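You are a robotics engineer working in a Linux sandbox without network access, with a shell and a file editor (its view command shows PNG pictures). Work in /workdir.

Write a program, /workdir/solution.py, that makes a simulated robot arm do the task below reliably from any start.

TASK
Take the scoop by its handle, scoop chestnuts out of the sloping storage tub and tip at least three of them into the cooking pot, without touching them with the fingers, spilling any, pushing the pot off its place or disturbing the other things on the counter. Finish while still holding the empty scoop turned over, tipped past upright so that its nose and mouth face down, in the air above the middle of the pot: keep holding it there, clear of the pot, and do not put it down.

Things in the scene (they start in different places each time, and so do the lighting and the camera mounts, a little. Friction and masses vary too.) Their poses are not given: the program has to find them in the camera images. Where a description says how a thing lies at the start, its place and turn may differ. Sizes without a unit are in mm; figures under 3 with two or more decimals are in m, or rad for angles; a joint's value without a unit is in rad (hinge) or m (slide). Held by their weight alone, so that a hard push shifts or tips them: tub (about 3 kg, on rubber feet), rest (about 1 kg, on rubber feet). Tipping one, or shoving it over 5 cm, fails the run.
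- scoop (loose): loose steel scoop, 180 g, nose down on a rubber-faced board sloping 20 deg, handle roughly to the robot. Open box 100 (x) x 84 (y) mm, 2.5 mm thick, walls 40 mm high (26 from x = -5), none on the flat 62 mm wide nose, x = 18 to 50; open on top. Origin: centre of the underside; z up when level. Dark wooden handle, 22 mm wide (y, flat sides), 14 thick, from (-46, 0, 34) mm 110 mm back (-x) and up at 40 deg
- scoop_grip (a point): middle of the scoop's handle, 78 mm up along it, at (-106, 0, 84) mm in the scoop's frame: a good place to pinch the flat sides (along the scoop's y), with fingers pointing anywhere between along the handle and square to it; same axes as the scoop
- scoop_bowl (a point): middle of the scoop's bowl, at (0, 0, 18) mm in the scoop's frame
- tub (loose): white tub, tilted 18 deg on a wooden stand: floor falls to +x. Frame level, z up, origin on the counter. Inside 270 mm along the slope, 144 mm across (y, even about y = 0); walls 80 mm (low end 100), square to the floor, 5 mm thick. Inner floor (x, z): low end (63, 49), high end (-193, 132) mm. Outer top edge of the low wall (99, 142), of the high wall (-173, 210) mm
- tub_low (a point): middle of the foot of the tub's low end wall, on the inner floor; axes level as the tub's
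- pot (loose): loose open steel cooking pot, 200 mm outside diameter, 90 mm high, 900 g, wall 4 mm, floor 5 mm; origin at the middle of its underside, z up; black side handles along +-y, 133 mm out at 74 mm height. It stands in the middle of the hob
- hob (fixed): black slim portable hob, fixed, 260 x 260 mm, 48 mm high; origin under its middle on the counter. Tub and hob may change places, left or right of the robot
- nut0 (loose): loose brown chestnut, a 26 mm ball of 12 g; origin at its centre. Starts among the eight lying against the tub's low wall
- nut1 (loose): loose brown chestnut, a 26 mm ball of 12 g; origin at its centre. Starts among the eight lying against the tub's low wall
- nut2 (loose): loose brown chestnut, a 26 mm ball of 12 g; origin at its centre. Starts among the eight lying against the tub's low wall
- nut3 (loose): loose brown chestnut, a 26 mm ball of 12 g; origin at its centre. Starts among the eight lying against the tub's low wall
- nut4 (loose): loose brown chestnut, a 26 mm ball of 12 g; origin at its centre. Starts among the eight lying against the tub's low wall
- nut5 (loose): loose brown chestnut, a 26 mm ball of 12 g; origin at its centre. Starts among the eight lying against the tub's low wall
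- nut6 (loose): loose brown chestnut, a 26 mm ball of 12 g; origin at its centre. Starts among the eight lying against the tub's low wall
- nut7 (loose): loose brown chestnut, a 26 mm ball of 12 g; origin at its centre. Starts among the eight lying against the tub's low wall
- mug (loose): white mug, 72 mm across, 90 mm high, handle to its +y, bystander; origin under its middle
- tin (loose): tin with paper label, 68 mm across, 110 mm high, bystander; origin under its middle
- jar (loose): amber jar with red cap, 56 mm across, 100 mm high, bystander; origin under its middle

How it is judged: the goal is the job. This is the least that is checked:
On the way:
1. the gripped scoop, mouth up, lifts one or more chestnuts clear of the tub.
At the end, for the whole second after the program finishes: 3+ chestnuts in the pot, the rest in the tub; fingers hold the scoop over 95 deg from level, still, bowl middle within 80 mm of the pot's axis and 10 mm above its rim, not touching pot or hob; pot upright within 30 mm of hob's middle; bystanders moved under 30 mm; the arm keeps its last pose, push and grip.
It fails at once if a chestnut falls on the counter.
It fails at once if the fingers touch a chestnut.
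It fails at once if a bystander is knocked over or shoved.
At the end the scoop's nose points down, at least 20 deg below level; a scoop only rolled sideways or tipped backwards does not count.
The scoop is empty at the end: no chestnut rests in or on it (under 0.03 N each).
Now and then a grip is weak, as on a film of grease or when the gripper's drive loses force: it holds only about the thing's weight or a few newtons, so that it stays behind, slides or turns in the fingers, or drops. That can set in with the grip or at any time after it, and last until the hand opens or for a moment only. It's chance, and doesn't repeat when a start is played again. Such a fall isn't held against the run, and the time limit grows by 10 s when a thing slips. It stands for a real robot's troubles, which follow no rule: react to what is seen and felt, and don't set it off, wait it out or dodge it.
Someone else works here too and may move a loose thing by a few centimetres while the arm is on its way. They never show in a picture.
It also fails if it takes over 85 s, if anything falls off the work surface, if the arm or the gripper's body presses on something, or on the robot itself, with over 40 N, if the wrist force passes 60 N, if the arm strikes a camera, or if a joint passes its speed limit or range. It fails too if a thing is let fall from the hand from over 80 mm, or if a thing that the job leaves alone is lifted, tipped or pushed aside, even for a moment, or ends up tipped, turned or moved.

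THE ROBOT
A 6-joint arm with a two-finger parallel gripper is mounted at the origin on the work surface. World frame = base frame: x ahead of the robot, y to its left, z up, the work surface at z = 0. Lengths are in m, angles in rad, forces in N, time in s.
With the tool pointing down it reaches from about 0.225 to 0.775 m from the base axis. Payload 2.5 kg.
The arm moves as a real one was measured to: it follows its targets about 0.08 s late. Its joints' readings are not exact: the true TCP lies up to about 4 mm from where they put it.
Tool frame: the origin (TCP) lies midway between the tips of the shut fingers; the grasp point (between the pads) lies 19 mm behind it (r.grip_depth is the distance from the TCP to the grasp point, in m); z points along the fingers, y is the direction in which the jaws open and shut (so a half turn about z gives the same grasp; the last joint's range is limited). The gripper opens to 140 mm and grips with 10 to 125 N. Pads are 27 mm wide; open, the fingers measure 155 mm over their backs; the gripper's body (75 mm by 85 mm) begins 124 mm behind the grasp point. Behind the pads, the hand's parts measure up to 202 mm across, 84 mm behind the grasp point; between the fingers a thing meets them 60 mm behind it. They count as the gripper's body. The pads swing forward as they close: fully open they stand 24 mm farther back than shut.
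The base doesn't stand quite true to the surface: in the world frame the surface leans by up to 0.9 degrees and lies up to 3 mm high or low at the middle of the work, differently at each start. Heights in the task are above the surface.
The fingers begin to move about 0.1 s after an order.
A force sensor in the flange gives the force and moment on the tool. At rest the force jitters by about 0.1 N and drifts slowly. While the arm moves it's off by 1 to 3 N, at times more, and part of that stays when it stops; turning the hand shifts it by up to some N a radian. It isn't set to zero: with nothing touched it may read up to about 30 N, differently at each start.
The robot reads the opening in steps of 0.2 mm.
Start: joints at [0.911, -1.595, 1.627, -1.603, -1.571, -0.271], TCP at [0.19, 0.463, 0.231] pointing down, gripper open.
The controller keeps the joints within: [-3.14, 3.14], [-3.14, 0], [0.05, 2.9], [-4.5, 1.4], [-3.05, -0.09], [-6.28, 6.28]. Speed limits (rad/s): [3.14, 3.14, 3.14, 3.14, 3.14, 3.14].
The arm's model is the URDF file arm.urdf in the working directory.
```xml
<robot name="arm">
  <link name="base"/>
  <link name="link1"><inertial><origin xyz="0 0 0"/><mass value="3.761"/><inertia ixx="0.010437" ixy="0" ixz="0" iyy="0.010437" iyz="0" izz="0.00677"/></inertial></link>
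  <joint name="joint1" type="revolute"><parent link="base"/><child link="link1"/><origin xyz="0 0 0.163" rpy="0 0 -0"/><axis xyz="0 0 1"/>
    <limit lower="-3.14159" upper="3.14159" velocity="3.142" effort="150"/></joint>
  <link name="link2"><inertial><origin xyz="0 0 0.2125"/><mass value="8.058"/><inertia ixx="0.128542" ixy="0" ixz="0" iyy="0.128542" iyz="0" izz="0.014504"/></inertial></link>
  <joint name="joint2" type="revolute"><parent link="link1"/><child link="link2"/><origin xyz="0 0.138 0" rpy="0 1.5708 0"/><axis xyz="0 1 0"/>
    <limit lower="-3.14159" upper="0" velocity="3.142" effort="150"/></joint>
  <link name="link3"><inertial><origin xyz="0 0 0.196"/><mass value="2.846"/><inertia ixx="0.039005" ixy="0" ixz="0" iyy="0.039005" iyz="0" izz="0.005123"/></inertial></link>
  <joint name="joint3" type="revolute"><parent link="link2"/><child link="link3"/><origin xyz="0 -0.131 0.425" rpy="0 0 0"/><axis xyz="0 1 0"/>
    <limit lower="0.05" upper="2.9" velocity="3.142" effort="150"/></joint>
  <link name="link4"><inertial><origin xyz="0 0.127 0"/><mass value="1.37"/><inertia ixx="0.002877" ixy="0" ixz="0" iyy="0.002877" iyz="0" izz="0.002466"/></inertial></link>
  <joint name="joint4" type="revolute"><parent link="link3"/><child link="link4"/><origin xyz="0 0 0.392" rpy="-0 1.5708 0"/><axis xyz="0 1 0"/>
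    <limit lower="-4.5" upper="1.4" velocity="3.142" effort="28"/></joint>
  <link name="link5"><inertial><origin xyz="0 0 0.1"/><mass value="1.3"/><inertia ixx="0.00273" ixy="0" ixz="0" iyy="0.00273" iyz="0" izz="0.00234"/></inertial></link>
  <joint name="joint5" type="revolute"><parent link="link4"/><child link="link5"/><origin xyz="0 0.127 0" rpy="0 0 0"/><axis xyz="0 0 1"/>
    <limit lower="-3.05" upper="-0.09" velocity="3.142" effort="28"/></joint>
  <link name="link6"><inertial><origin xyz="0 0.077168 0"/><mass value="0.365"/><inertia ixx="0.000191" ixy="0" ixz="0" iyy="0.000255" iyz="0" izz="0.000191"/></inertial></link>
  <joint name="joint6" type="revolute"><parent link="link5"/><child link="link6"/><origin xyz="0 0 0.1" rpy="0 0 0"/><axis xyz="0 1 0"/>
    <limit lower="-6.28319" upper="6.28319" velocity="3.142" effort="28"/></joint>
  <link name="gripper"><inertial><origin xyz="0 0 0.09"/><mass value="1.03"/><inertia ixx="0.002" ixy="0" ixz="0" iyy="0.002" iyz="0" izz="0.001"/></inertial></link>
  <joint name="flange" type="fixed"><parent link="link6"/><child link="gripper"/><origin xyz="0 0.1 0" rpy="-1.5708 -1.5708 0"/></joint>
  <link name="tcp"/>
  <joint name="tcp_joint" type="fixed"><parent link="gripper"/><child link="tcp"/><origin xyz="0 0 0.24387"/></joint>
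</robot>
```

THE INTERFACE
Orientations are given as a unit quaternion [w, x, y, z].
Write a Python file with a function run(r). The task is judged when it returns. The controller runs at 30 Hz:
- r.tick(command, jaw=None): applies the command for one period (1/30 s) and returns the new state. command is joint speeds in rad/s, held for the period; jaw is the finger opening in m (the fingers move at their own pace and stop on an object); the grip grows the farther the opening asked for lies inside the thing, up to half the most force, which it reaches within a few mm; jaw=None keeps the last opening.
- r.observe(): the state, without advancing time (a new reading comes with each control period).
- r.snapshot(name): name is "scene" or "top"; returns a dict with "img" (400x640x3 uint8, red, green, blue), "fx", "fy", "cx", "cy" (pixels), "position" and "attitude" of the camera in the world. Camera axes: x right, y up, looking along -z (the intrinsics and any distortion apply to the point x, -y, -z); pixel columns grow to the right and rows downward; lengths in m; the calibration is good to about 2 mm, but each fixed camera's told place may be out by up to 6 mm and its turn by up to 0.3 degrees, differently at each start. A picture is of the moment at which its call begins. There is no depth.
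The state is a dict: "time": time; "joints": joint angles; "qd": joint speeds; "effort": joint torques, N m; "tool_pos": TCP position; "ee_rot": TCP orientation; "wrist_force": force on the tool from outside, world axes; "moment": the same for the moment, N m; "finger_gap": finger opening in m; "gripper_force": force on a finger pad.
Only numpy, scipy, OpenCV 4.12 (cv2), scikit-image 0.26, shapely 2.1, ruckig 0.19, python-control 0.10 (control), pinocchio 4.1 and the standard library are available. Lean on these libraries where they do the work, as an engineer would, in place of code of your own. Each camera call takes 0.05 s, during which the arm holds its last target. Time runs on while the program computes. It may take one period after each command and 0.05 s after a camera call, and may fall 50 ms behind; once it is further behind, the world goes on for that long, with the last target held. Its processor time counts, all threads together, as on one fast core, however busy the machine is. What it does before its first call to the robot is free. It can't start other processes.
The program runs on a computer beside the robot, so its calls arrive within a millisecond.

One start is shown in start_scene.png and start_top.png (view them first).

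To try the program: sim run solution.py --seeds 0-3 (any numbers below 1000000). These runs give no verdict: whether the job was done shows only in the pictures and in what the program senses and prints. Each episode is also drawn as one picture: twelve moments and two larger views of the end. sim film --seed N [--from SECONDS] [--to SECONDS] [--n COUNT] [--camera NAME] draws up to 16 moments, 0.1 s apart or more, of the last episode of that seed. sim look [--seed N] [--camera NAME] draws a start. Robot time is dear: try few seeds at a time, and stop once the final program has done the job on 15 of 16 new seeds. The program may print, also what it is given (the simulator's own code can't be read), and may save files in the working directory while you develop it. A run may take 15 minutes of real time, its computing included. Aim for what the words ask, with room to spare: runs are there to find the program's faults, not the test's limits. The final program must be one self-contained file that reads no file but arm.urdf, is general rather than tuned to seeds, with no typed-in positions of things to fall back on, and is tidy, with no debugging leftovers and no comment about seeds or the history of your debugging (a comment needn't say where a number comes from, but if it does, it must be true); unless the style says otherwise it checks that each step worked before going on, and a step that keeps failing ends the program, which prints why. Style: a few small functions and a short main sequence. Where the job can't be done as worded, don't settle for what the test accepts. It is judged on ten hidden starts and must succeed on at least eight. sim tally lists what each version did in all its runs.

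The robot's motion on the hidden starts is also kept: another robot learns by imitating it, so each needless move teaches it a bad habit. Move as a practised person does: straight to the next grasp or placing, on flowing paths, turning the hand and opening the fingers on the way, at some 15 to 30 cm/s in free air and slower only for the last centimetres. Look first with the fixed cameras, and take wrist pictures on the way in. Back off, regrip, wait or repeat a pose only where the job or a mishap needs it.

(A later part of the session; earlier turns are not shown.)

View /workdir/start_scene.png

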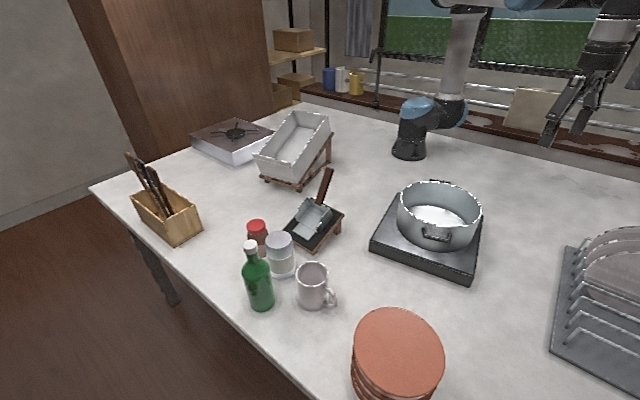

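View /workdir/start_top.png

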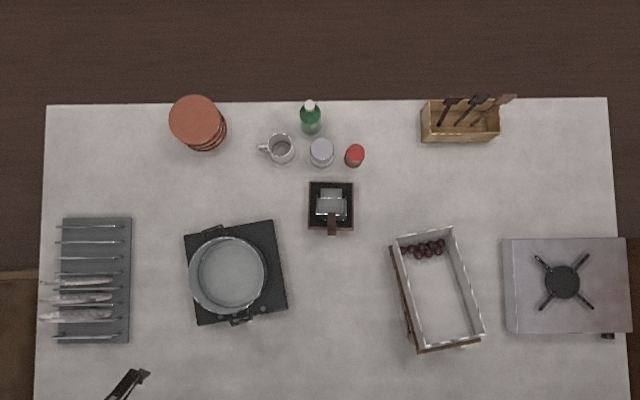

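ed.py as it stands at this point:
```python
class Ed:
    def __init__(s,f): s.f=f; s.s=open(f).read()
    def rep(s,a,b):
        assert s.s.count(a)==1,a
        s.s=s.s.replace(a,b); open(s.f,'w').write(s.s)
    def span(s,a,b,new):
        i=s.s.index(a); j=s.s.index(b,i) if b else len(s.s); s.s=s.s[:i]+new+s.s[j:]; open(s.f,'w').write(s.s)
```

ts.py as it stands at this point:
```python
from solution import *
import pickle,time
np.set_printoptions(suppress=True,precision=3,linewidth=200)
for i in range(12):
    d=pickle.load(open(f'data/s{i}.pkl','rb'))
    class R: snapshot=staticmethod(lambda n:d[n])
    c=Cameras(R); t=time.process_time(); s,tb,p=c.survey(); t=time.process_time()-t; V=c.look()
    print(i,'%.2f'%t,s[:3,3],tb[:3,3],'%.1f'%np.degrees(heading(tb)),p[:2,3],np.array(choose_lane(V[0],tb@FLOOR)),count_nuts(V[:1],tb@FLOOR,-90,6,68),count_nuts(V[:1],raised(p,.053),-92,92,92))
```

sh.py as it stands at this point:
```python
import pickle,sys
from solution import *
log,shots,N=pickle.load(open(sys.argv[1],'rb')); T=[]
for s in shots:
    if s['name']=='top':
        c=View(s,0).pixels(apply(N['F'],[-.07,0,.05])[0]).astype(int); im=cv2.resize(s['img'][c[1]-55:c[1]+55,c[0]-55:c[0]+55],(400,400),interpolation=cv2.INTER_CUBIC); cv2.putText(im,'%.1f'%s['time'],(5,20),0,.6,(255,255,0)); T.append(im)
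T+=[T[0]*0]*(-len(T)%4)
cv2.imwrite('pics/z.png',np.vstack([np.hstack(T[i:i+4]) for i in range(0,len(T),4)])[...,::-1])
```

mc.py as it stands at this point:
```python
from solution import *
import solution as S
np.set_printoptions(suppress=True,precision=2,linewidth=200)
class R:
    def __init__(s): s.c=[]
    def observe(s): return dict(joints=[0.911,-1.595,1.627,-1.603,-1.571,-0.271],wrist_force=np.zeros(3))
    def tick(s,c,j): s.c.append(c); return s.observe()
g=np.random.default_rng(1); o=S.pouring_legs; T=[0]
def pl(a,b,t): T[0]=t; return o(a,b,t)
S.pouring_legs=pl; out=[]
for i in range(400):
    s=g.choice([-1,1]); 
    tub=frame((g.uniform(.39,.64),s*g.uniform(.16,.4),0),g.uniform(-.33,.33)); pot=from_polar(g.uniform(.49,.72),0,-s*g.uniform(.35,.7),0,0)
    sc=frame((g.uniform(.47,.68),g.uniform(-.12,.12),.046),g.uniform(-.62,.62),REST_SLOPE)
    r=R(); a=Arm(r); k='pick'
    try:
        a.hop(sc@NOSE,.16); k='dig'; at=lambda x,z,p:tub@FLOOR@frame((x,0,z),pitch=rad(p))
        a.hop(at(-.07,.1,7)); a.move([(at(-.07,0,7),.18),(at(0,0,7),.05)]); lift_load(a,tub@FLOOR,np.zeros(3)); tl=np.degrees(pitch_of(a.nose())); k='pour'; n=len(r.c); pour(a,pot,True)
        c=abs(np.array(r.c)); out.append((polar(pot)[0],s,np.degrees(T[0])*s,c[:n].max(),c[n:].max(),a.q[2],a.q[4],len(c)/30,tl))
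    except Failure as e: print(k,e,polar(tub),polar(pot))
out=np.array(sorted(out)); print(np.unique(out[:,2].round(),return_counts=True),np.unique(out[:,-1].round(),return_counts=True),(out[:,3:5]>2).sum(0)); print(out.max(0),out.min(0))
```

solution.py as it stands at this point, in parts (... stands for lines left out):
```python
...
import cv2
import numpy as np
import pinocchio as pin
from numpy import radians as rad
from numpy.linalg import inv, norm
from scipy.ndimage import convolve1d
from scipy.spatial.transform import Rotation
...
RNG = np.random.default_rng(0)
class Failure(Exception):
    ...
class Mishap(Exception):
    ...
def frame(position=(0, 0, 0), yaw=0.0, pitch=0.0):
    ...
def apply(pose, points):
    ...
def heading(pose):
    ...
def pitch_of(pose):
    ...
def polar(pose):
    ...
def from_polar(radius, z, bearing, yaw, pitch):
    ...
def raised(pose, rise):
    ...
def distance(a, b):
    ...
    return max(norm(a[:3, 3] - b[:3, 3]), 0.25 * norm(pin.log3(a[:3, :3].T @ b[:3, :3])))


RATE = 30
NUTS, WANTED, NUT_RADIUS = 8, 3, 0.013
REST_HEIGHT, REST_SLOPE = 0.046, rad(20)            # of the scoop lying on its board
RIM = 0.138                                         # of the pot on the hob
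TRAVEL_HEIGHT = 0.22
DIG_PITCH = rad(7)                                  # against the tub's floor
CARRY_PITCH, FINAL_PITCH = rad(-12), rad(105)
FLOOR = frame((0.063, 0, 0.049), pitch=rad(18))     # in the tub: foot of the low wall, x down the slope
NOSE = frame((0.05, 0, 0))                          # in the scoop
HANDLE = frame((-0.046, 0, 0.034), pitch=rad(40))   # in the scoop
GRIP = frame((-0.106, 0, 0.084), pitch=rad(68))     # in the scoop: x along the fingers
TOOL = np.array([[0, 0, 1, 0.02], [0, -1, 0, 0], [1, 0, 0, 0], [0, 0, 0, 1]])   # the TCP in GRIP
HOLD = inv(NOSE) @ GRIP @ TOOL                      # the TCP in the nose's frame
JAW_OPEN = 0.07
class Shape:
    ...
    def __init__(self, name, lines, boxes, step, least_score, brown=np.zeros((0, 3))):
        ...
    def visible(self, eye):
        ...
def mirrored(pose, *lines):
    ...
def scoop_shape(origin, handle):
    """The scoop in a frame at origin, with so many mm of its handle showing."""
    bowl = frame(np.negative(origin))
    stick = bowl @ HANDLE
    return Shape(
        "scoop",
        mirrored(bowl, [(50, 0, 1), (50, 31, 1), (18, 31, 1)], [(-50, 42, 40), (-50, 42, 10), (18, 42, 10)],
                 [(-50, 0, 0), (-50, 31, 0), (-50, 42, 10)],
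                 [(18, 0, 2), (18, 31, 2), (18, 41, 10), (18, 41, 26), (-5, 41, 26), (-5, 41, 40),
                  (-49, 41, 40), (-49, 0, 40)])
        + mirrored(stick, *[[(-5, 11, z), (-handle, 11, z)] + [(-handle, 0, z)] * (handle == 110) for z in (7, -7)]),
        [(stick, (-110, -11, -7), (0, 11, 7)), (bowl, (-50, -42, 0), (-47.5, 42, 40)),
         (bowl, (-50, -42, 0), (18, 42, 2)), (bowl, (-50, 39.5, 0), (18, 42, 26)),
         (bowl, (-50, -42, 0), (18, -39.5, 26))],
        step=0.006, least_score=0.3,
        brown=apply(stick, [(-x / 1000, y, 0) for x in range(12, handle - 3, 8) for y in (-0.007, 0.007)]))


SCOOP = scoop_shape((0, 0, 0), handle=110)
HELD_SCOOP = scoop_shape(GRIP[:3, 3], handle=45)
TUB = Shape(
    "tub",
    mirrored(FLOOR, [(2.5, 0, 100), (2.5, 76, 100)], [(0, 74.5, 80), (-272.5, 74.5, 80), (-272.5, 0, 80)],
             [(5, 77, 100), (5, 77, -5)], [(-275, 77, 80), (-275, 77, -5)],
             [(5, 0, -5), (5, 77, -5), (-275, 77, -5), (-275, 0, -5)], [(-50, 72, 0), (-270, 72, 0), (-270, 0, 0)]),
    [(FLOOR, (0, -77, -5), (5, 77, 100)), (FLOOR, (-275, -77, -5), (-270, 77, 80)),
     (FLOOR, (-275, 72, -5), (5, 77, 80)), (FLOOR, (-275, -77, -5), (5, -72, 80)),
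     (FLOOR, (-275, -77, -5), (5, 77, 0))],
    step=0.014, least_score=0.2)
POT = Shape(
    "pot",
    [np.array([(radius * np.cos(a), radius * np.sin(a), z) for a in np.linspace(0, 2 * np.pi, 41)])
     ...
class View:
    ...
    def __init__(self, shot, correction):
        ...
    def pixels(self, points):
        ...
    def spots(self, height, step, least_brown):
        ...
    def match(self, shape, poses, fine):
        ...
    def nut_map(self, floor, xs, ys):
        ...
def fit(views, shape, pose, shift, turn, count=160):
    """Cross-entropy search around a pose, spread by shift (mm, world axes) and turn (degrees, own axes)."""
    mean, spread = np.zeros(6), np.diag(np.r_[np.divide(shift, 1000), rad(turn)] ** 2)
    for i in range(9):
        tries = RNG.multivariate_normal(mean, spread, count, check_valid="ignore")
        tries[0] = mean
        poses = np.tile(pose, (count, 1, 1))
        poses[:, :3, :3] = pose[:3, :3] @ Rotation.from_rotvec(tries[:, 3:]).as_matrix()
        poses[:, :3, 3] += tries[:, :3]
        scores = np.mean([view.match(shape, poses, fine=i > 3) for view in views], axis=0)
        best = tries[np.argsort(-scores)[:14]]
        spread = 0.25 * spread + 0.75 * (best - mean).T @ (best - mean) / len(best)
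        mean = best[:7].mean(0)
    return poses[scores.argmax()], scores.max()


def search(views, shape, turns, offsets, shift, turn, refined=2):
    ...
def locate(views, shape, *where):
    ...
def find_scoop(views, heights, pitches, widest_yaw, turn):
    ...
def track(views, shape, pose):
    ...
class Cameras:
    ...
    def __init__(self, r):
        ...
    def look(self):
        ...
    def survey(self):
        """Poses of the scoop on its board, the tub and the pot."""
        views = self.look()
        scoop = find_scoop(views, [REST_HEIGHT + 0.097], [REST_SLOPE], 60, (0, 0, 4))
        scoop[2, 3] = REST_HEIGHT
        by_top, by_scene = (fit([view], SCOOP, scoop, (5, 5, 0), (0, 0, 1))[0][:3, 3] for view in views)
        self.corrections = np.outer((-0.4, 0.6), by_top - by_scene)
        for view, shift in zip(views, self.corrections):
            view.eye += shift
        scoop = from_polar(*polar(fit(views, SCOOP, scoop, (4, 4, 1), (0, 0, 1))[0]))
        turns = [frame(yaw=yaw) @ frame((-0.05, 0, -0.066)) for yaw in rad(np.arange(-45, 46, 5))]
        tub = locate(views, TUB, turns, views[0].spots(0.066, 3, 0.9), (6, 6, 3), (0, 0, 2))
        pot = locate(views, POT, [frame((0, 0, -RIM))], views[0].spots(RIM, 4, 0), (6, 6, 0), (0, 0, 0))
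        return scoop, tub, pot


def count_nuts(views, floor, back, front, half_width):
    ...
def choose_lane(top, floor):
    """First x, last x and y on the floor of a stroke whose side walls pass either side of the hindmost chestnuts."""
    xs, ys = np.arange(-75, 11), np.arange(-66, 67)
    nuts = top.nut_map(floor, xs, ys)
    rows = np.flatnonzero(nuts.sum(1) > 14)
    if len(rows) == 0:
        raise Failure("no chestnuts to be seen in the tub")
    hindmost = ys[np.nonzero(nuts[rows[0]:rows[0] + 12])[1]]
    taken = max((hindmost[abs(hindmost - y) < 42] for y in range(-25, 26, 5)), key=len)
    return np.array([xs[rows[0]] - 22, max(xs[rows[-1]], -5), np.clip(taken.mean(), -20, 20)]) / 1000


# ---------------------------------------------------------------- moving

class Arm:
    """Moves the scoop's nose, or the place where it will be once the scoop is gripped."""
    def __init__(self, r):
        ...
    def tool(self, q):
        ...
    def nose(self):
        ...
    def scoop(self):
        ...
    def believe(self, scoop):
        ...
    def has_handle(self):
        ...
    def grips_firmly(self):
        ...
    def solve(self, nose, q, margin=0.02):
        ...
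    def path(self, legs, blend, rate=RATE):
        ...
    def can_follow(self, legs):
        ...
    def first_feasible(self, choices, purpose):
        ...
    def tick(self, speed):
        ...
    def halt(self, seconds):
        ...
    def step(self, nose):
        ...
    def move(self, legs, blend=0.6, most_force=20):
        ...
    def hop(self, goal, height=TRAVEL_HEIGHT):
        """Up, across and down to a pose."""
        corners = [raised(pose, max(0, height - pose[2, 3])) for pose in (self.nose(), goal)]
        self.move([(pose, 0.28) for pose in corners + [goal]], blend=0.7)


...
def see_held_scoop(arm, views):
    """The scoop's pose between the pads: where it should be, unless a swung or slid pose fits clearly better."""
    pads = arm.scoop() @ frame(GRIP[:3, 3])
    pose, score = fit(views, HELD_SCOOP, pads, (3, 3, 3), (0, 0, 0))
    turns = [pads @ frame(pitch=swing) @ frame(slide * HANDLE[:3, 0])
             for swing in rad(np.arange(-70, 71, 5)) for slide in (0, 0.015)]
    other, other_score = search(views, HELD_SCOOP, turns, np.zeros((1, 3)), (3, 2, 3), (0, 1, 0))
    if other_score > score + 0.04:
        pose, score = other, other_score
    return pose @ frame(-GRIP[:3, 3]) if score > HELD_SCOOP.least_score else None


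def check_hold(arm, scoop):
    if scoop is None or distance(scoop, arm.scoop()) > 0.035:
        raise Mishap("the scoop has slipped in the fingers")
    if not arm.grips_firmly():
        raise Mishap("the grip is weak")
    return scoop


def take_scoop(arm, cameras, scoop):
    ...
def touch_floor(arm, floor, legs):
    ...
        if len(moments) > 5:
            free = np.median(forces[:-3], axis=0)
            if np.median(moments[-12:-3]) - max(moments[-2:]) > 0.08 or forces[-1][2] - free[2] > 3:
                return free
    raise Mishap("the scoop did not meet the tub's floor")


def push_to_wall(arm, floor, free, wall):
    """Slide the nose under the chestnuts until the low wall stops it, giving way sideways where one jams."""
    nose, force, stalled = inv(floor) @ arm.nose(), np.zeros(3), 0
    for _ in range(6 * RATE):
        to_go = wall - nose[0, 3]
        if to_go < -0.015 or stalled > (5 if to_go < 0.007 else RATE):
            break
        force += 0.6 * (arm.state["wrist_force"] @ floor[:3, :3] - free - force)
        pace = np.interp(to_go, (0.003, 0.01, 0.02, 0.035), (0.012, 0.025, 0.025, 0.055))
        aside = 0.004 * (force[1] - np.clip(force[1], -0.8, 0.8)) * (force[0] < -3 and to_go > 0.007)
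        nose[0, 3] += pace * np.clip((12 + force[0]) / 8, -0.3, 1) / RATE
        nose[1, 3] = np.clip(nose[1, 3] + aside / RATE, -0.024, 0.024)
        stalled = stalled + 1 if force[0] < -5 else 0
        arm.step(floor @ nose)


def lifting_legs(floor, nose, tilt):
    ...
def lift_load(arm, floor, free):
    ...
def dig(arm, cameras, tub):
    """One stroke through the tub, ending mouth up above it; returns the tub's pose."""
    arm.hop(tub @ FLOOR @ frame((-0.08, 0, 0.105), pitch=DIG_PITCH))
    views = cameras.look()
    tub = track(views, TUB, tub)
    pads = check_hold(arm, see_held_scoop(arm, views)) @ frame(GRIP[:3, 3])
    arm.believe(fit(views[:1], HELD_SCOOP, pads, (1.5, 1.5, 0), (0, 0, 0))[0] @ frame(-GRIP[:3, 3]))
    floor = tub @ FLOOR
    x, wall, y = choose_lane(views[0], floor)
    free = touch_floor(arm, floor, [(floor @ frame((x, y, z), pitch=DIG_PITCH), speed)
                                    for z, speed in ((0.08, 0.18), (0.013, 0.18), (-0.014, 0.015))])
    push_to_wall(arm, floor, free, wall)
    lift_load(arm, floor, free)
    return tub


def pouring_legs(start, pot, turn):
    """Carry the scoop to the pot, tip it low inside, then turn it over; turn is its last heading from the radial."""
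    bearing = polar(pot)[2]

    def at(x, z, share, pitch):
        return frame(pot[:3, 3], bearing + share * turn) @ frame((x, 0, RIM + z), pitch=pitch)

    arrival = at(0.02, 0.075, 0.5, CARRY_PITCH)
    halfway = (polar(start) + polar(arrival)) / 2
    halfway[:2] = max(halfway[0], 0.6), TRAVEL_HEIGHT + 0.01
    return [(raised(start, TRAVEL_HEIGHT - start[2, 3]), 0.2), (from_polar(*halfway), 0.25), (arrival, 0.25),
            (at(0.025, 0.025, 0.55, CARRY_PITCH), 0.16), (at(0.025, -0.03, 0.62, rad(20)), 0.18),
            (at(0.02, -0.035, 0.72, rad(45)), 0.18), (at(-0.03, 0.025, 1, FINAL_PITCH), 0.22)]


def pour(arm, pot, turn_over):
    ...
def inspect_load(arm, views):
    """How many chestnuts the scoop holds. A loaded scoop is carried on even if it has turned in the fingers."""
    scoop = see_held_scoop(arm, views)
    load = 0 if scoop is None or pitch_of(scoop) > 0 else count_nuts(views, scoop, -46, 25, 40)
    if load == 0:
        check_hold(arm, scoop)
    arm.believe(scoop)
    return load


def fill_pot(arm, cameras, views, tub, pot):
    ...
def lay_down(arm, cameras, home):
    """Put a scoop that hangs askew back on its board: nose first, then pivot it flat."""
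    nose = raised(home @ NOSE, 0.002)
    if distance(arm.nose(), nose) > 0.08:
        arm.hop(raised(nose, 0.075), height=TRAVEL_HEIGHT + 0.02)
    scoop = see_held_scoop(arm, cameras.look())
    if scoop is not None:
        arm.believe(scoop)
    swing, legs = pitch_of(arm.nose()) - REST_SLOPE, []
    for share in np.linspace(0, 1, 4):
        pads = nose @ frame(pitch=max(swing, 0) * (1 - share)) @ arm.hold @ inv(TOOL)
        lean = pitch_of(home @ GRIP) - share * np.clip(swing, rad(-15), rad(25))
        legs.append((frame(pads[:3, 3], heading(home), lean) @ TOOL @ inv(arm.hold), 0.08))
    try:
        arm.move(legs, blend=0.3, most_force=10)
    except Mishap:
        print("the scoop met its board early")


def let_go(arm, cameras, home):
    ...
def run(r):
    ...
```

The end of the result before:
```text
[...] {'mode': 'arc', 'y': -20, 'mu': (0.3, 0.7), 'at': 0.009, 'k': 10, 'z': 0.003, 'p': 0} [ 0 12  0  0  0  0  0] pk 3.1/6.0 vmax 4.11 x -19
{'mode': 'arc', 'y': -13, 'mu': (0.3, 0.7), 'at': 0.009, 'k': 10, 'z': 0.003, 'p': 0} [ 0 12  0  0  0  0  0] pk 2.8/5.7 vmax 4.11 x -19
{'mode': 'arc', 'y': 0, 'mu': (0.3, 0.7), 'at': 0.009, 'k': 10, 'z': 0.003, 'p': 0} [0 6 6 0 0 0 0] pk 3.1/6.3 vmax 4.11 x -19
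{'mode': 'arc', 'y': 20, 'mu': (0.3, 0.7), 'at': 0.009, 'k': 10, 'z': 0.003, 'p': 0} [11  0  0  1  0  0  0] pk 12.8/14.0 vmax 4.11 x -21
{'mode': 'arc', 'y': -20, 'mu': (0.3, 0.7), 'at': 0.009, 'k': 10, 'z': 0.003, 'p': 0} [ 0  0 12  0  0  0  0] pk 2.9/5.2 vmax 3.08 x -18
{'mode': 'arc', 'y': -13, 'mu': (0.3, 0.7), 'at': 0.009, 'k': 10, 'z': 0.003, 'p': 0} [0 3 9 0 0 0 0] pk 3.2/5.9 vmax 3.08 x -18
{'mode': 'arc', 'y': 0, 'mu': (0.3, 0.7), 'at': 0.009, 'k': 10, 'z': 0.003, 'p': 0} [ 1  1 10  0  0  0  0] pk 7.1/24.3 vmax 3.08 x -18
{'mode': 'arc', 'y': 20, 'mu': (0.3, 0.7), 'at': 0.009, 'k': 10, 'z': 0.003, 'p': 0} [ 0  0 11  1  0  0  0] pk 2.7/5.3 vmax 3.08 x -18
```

```bash
cd /workdir; python - <<'E'
from ed import Ed
e=Ed('solution.py')
e.span("    hindmost = ys","# -----",'''    hindmost = ys[np.nonzero(nuts[rows[0]:rows[0] + 12])[1]]
    middle = max((hindmost[abs(hindmost - y) < 42] for y in range(-25, 26, 5)), key=len).mean()
    wall = max(xs[rows[-1]], -4) - 2
    heaped = ys[nuts[xs < wall - 39].sum(0) > 3]
    lane = min(range(-20, 21), key=lambda y: abs(y - middle) + 15 * np.sum(abs(abs(heaped - y) - 41) < 2))
    return np.array([xs[rows[0]] - 22, wall, lane]) / 1000


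''')
e.span("def push_to_wall","def pouring_legs",'''def slide_under(arm, floor, free, wall):
    """Push the nose along the floor until it is under the last chestnuts or they resist."""
    while (to_go := wall - (inv(floor) @ arm.nose())[0, 3]) > 0.009:
        resistance = free[0] - arm.state["wrist_force"] @ floor[:3, 0]
        if resistance > (4.5 if to_go < 0.017 else 9):
            break
        pace = np.interp(to_go, (0.025, 0.04), (0.025, 0.055))
        arm.step(frame(floor[:3, 0] * pace / RATE) @ arm.nose())


def lifting_legs(floor, nose, tilt):
    """Raise the nose while tilting it up, then draw back, so that a chestnut on its edge falls inside the tub."""
    x, y, z = (inv(floor) @ nose)[:3, 3]
    pitch = tilt - pitch_of(floor)
    rise = z + 0.01 + 0.1 * np.sin(-pitch)
    return [(floor @ frame((x, y, z + 0.007), pitch=rad(3)), 0.04)] + [
        (floor @ frame((x - back, y, height), pitch=pitch), speed) for back, height, speed in
        ((0, rise, 0.13), (0, rise + 0.008, 0.03), (0.028, rise + 0.025, 0.08), (0.035, 0.15, 0.16))]


def scoop_up(arm, floor, free, wall):
    """Lift the scoop out, easing the nose on to the low wall as the rise frees the chestnuts."""
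    choices = [lifting_legs(floor, arm.nose(), tilt) for tilt in rad([-15, -12, -9, -6])]
    to_go, advance = wall - 0.002 - (inv(floor) @ arm.nose())[0, 3], 0.0
    for pose in arm.path(arm.first_feasible(choices, "lift the scoop out of the tub"), blend=0.3):
        resistance = free[0] - arm.state["wrist_force"] @ floor[:3, 0]
        if (inv(floor) @ pose)[2, 3] < 0.065:
            advance = np.clip(advance + 0.025 * np.clip(1 - resistance / 5, -0.5, 1) / RATE, -0.003, to_go)
        arm.step(frame(floor[:3, 0] * advance) @ pose)


def dig(arm, cameras, tub):
    """One stroke through the tub, ending mouth up above it; returns the tub's pose."""
    arm.hop(tub @ FLOOR @ frame((-0.115, 0, 0.105), pitch=DIG_PITCH))
    views = cameras.look()
    tub = track(views, TUB, tub)
    pads = check_hold(arm, see_held_scoop(arm, views)) @ frame(GRIP[:3, 3])
    arm.believe(fit(views[:1], HELD_SCOOP, pads, (1.5, 1.5, 0), (0, 0, 0))[0] @ frame(-GRIP[:3, 3]))
    floor = tub @ FLOOR
    x, wall, y = choose_lane(views[0], floor)
    way_in = ((x - 0.03, 0.08, 0.18), (x, 0.013, 0.18), (x, -0.014, 0.015))
    free = touch_floor(arm, floor, [(floor @ frame((x, y, z), pitch=DIG_PITCH), speed) for x, z, speed in way_in])
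    slide_under(arm, floor, free, wall)
    scoop_up(arm, floor, free, wall)
    return tub


''')
e.rep('''    scoop = see_held_scoop(arm, views)
    load''','''    arm.hold = HOLD
    scoop = see_held_scoop(arm, views)
    load''')
e.rep('''    arm.believe(scoop)
    return load''','''    if distance(scoop, arm.scoop()) > 0.014:
        arm.believe(scoop)
    return load''')
e.rep("TRAVEL_HEIGHT = 0.22","TRAVEL_HEIGHT = 0.23"); e.rep("DIG_PITCH = rad(7)","DIG_PITCH = rad(6)")
w=Ed('wrap.py'); w.rep("push_to_wall","slide_under")
E
python ts.py | cut -c60-
cat > tf.py <<'E'
from solution import *
import solution as So
import pickle,glob,sys
np.set_printoptions(suppress=True,precision=2,linewidth=200)
def st(p): return '%s p%.1f'%(np.round(p[:3,3]*1000,1),np.degrees(pitch_of(p)))
L=[]; of=So.fit
def f2(*a): v=of(*a); L.append(v[1]); return v
So.fit=f2
def draw(img,v,poses,h=36,s=400):
    c=np.round(v.pixels(apply(poses[0],[-.03,0,.03])[0])).astype(int); im=cv2.copyMakeBorder(img,200,200,200,200,0)
    o=cv2.resize(im[c[1]+200-h:c[1]+200+h,c[0]+200-h:c[0]+200+h],(s,s),interpolation=cv2.INTER_CUBIC)
    for pose,col in zip(poses,((0,255,0),(255,0,0))):
        if pose is None: continue
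        pose=pose@frame(GRIP[:3,3])
        for u in (v.pixels(apply(pose,HELD_SCOOP.visible(apply(inv(pose),v.eye))[0]))-(c-h)+.5)*s/(2*h)-.5: cv2.circle(o,tuple(int(round(x)) for x in u),1,col,-1)
    return o
T=[]
for f in sys.argv[1:]:
    log,shots,N=pickle.load(open(f,'rb')); k,exp,got,eyes=N['held'][-1]
    S=shots[k-2:k]; V=[View(s,e-s['position']) for s,e in zip(S,eyes)]; l=log[-1]
    X=np.eye(4); X[:3,:3]=Rotation.from_quat(l['ee_rot'],scalar_first=True).as_matrix(); X[:3,3]=l['tool_pos']; exp=X@inv(GRIP@TOOL)
    if pitch_of(exp)<1.5: continue
    class A: scoop=staticmethod(lambda:exp)
    p=see_held_scoop(A,V); print(f,None if p is None else st(inv(exp)@p),np.array(L[-3:]),np.array([of(V,HELD_SCOOP,exp@frame(GRIP[:3,3],pitch=rad(a)),(3,3,3),(0,0,0))[1] for a in(-50,-30,-15,15)]))
    T.append(np.hstack([draw(s['img'],v,[exp,p]) for s,v in zip(S,V)]))
T=T[:8]; T+=[T[0]*0]*(len(T)%2)
cv2.imwrite('pics/z.png',np.vstack([np.hstack(T[i:i+2]) for i in range(0,len(T),2)])[...,::-1])
E
python tf.py b/*; cat solution.py wrap.py > dev.py; rm data/r_*; sim run dev.py --seeds 5-8
```

View /workdir/pics/z.png

```text
4 -0.224] [-0.064  0.001 -0.014] 8 0
07 0.361] [-0.067 -0.003 -0.012] 8 0
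.564 -0.225] [-0.064  0.002 -0.012] 8 0
23 0.32 ] [-0.059  0.006 -0.019] 8 0
.538 -0.336] [-0.065  0.001 -0.02 ] 8 0
81 0.392] [-0.071 -0.004 -0.012] 9 0
 -0.312] [-0.066 -0.001 -0.017] 8 0
[0.569 0.221] [-0.062  0.005 -0.01 ] 8 0
0.607 -0.366] [-0.066  0.001 -0.014] 9 0
595 -0.337] [-0.067  0.001 -0.017] 9 0
0.551 -0.295] [-0.064 -0.002 -0.017] 7 0
 [ 0.429 -0.281] [-0.062  0.002 -0.009] 8 0
b/r_0.51755.pkl [-28.3   1.4  -5.1] p0.0 [0.37 0.33 0.33] [0.13 0.25 0.24 0.33]
b/r_0.53065.pkl [-6.9  2.6 -2.2] p0.0 [0.57 0.59 0.58] [0.1  0.27 0.41 0.52]
b/r_0.55101.pkl [-1.5  8.6  0.5] p-0.0 [0.41 0.39 0.39] [0.2  0.24 0.36 0.44]
seed 5: ran (22.96 s, 0.42 s of it while the program computed)
  peaks (forces smoothed over 0.04 s; joint_speed as a share of its limit): {'wrist_N': 8.36, 'joint_speed': 0.29}
  printed:
    0.0 locate scoop [575.9  77.9  47.6] y8.4 p20.0 0.69
    0.0 locate tub [ 629.  -176.9   -2.8] y-7.5 p-0.0 0.48
    0.0 locate pot [480.7 392.6  -0. ] y-0.0 p-0.0 0.44
    3.7 locate scoop [573.4  77.7  46.2] y7.0 p19.9 0.53
    5.8 see_held_scoop [ 2.3 -2.4  1.2] y-0.0 p-0.0 0.57 0.57
    5.8 count_nuts 0 [0.]
    8.3 locate tub [ 628.1 -177.9   -2.8] y-7.6 p-0.0 0.38
    8.3 see_held_scoop [ 0.6 -1.5  0.1] y-0.0 p0.0 0.49 0.50
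    8.3 choose_lane [-71.  -4. -12.]
    10.4 touch_floor [-71.  -12.   -2.8] y0.0 p6.0
    11.9 slide_under [-12.5 -11.9  -2.9] y0.0 p6.0
    14.9 see_held_scoop [ 1.7 -1.6  0.1] y0.0 p0.0 0.64 0.65
    14.9 count_nuts 4 [4.49 3.46]
    14.9 locate pot [480.5 392.1  -0. ] y-0.0 p-0.0 0.44
    21.5 see_held_scoop [-1.5  0.5  3.5] y-0.0 p0.0 0.53 0.53
    21.5 count_nuts 3 [2.74]
    done: about 4 chestnuts tipped into the pot
    data/r_0.52725.pkl q [-0.08 -0.7   0.72 -0.2  -0.78  0.13]
seed 6: ran (23.52 s, 0.53 s of it while the program computed)
  peaks (forces smoothed over 0.04 s; joint_speed as a share of its limit): {'wrist_N': 8.12, 'joint_speed': 0.37}
  printed:
    0.0 locate scoop [669.   34.1  49.8] y0.8 p20.0 0.56
    0.0 locate tub [481.4 294.5   2.7] y-3.6 p-0.0 0.45
    0.0 locate pot [ 615.9 -312.5    0. ] y-0.0 p-0.0 0.44
    4.1 locate scoop [667.2  33.   46.4] y-0.3 p20.0 0.39
    6.2 see_held_scoop [ 1.2 -2.4  0.2] y-0.0 p0.0 0.44 0.45
    6.2 count_nuts 0 [0.]
    9.1 locate tub [480.9 294.5   2.7] y-3.5 p-0.0 0.37
    9.1 see_held_scoop [ 0.9 -2.1 -0.6] y-0.0 p-0.0 0.52 0.52
    9.1 choose_lane [-66.  -1. -18.]
    11.1 touch_floor [-66.  -18.   -1.5] y-0.0 p6.0
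    12.6 slide_under [ -9.4 -18.   -1.6] y-0.0 p6.0
    15.6 see_held_scoop [-1.1 -2.6 -0.1] y-0.0 p0.0 0.53 0.53
    15.6 count_nuts 5 [5.09 4.82]
    15.6 locate pot [ 615.9 -312.5    0. ] y-0.0 p-0.0 0.44
    22.1 see_held_scoop [ 2.9 -2.3 -3.6] y-0.0 p0.0 0.36 0.37
    22.1 count_nuts 3 [2.97]
    done: about 5 chestnuts tipped into the pot
    data/r_0.53209.pkl q [-0.08 -0.68  0.69 -0.41 -2.82 -0.38]
seed 7: ran (23.41 s, 0.47 s of it while the program computed)
  peaks (forces smoothed over 0.04 s; joint_speed as a share of its limit): {'wrist_N': 12.57, 'joint_speed': 0.35}
  printed:
    0.0 locate scoop [601.8 -46.1  43.9] y31.1 p20.0 0.60
    0.0 locate tub [ 447.6 -341.3   -4.1] y-10.1 p-0.0 0.40
    0.0 locate pot [568.7 221.5  -0. ] y-0.0 p-0.0 0.53
    4.1 locate scoop [603.7 -45.2  44.7] y32.7 p20.0 0.50
    6.3 see_held_scoop [ 2.6 -1.4  4. ] y-0.0 p-0.0 0.63 0.64
    6.3 count_nuts 0 [0.]
    9.2 locate tub [ 451.7 -341.5   -4.1] y-8.6 p-0.0 0.39
    9.2 see_held_scoop [ 0.6 -0.3  5.1] y-0.0 p0.0 0.54 0.54
    9.2 choose_lane [-62.   5. -10.]
    11.0 touch_floor [-62.  -10.    1.8] y0.0 p6.0
    12.6 slide_under [-3.4 -9.9  1.7] y0.0 p6.0
    15.5 see_held_scoop [ 0.7 -0.   5.2] y-0.0 p0.0 0.60 0.60
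    15.5 count_nuts 5 [5.09 2.42]
    15.5 locate pot [568.8 221.6  -0. ] y-0.0 p-0.0 0.53
    22.0 see_held_scoop [ 2.3 -2.8  3.7] y0.0 p-0.0 0.52 0.51
    22.0 count_nuts 1 [0.82]
    done: about 5 chestnuts tipped into the pot
    data/r_0.49905.pkl q [-0.41 -0.73  0.78 -0.22 -0.79  0.12]
seed 8: ran (25.2 s, 0.5 s of it while the program computed)
  peaks (forces smoothed over 0.04 s; joint_speed as a share of its limit): {'wrist_N': 11.72, 'joint_speed': 0.62}
  printed:
    0.0 locate scoop [556.5 -53.2  43. ] y-34.0 p20.0 0.64
    0.0 locate tub [461.1 354.8  -5.3] y9.2 p-0.0 0.46
    0.0 locate pot [ 606.7 -366.4    0. ] y-0.0 p-0.0 0.41
    4.2 locate scoop [557.  -52.   45.6] y-33.4 p20.0 0.44
    6.3 see_held_scoop [ 1.9 -2.1 -0.2] y0.0 p-0.0 0.46 0.46
    6.3 count_nuts 0 [0.]
    9.6 locate tub [459.8 354.5  -5.3] y9.5 p-0.0 0.41
    9.6 see_held_scoop [-1.6 -2.6 -1.1] y-0.0 p-0.0 0.50 0.51
    9.6 choose_lane [-67.   1. -14.]
    11.3 touch_floor [-67.  -14.    2.9] y-0.0 p6.0
    12.8 slide_under [ -8.7 -14.    2.8] y-0.0 p6.0
    15.7 see_held_scoop [-0.6 -2.2 -7.2] y0.0 p-0.0 0.53 0.54
    15.7 count_nuts 5 [5.13 4.3 ]
    15.7 locate pot [ 606.9 -366.6    0. ] y-0.0 p-0.0 0.39
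    22.8 see_held_scoop [-47.8   5.3 -18.9] y-0.0 p15.7 0.33 0.45
    mishap: the scoop has slipped in the fingers
    stopped: the way leads out of the arm's reach
    data/r_0.52975.pkl q [-0.17 -0.44  0.05 -0.03 -2.79 -0.43]
seed 5 drawn, picture: /workdir/pics/film_25_5.png
seed 6 drawn, picture: /workdir/pics/film_25_6.png
seed 7 drawn, picture: /workdir/pics/film_25_7.png
seed 8 drawn, picture: /workdir/pics/film_25_8.png
4 run
```

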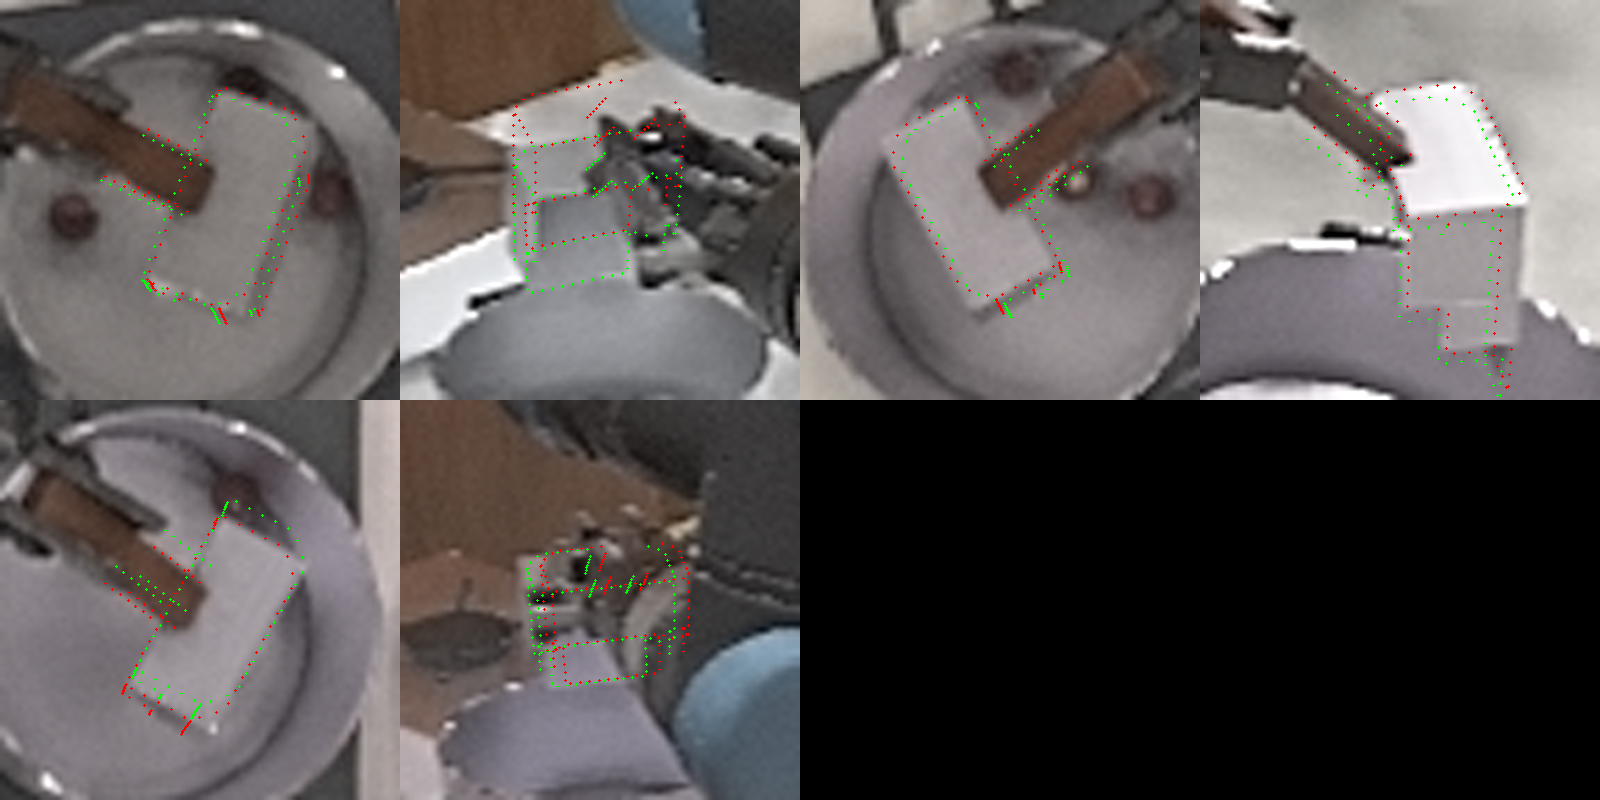

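```bash
cd /workdir; mkdir -p c; cp data/r_* c/; python - <<'E'
from ed import Ed
e=Ed('solution.py')
e.rep('''    mean, spread = np.zeros(6), np.diag(np.r_[np.divide(shift, 1000), rad(turn)] ** 2)
''','''    scale = np.r_[np.divide(shift, 1000), rad(turn)]
    mean, spread = np.zeros(6), np.diag(scale ** 2)
''')
e.rep('check_valid="ignore")','check_valid="ignore").clip(-3 * scale, 3 * scale)')
e.rep("scoop, (5, 5, 0), (0, 0, 1))[0][:3, 3]","scoop, (7, 7, 0), (0, 0, 1))[0][:3, 3]")
e.rep("least_score=0.3","least_score=0.27")
e.rep(" if score > HELD_SCOOP.least_score else None","")
e.rep('''    if other_score > score + 0.04:
        pose, score = other, other_score
    return pose @ frame''','''    return (other if other_score > score + 0.04 else pose) @ frame''')
e.rep("if scoop is None or distance","if distance"); e.rep("if scoop is None or pitch_of","if pitch_of")
e.rep('''    scoop = see_held_scoop(arm, cameras.look())
    if scoop is not None:
        arm.believe(scoop)
''','''    arm.believe(see_held_scoop(arm, cameras.look()))
''')
e.rep('''            check_hold(arm, see_held_scoop(arm, views))
            delivered = min''','''            if pitch_of(frame(yaw=-heading(arm.nose())) @ see_held_scoop(arm, views)) < rad(97):
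                raise Mishap("the scoop has swung back in the fingers")
            delivered = min'''.replace("frame(yaw=-heading(arm.nose())) @ ",""))
e.span('        """Up, across','\n\n# ---','''        """Up, across and down to a pose; a turned-over scoop is righted on the way up."""
        corners = [from_polar(radius, max(z, height), bearing, yaw, min(pitch, rad(45)))
                   for radius, z, bearing, yaw, pitch in (polar(self.nose()), polar(goal))]
        self.move([(pose, 0.28) for pose in corners + [goal]], blend=0.7)
''')
m=Ed('mc.py'); m.rep("        c=abs","        qf=a.q; k='back'; a.hop(raised(sc@NOSE,.07),.25) if i%2 else a.hop(at(-.115,.105,6)); a.q=qf\n        c=abs"); m.rep("a.hop(at(-.07,.1,7))","a.hop(at(-.115,.105,6))")
E
export OMP_NUM_THREADS=1; python mc.py; python tf.py b/* c/*; python ts.py
```

View /workdir/pics/z.png

```text
b/r_0.51755.pkl [-8.4 -1.1 -3.4] p0.0 [0.35 0.33 0.33] [0.12 0.23 0.24 0.32]
b/r_0.53065.pkl [-6.8  2.6 -2.2] p0.0 [0.57 0.59 0.56] [0.08 0.12 0.25 0.52]
b/r_0.55101.pkl [-1.3  8.4  0.5] p-0.0 [0.41 0.39 0.39] [0.1  0.22 0.28 0.34]
c/r_0.49905.pkl [ 2.2 -3.   3.5] p0.0 [0.52 0.51 0.51] [0.12 0.2  0.38 0.35]
c/r_0.52725.pkl [-1.8  0.8  2.9] p0.0 [0.53 0.53 0.5 ] [0.11 0.13 0.37 0.39]
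c/r_0.52975.pkl [7.8 5.2 6.4] p0.0 [0.39 0.37 0.39] [0.19 0.24 0.34 0.28]
c/r_0.53209.pkl [ 2.5 -2.5 -3.7] p0.0 [0.36 0.37 0.33] [0.12 0.14 0.17 0.3 ]
0 0.31 [0.522 0.117 0.047] [0.474 0.388 0.   ] -16.0 [ 0.564 -0.224] [-0.064  0.001 -0.014] 8 0
1 0.29 [0.588 0.082 0.047] [ 0.474 -0.206 -0.001] 15.8 [0.507 0.361] [-0.067 -0.003 -0.012] 8 0
2 0.30 [0.562 0.114 0.046] [ 0.473  0.365 -0.001] -10.4 [ 0.564 -0.225] [-0.064  0.002 -0.012] 8 0
3 0.26 [0.522 0.03  0.045] [ 0.495 -0.166 -0.005] 15.4 [0.523 0.32 ] [-0.059  0.006 -0.019] 8 0
4 0.29 [0.486 0.091 0.046] [ 0.477  0.324 -0.001] -14.3 [ 0.538 -0.336] [-0.065  0.001 -0.02 ] 8 0
5 0.26 [0.574 0.077 0.046] [ 0.629 -0.177 -0.003] -7.5 [0.481 0.393] [-0.071 -0.004 -0.012] 9 0
6 0.25 [0.668 0.033 0.047] [0.481 0.295 0.002] -3.9 [ 0.616 -0.313] [-0.065 -0.001 -0.017] 8 0
7 0.28 [ 0.603 -0.046  0.045] [ 0.448 -0.341 -0.004] -10.1 [0.569 0.221] [-0.062  0.005 -0.01 ] 8 0
8 0.30 [ 0.557 -0.052  0.046] [ 0.461  0.355 -0.005] 9.3 [ 0.606 -0.366] [-0.066  0.001 -0.014] 9 0
9 0.30 [ 0.534 -0.075  0.046] [0.46  0.238 0.001] 13.6 [ 0.595 -0.338] [-0.066  0.001 -0.017] 9 0
10 0.25 [ 0.541 -0.041  0.046] [0.504 0.227 0.001] -12.2 [ 0.551 -0.295] [-0.064 -0.002 -0.017] 7 0
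11 0.29 [ 0.625 -0.092  0.046] [ 0.402  0.231 -0.002] -15.9 [ 0.429 -0.281] [-0.062  0.002 -0.009] 8 0
Traceback (most recent call last):
  File "/workdir/mc.py", line 18, in <module>
    a.hop(at(-.115,.105,6)); a.move([(at(-.07,0,7),.18),(at(0,0,7),.05)]); lift_load(a,tub@FLOOR,np.zeros(3)); tl=np.degrees(pitch_of(a.nose())); k='pour'; n=len(r.c); pour(a,pot,True)
                                                                           ^^^^^^^^^
NameError: name 'lift_load' is not defined
```

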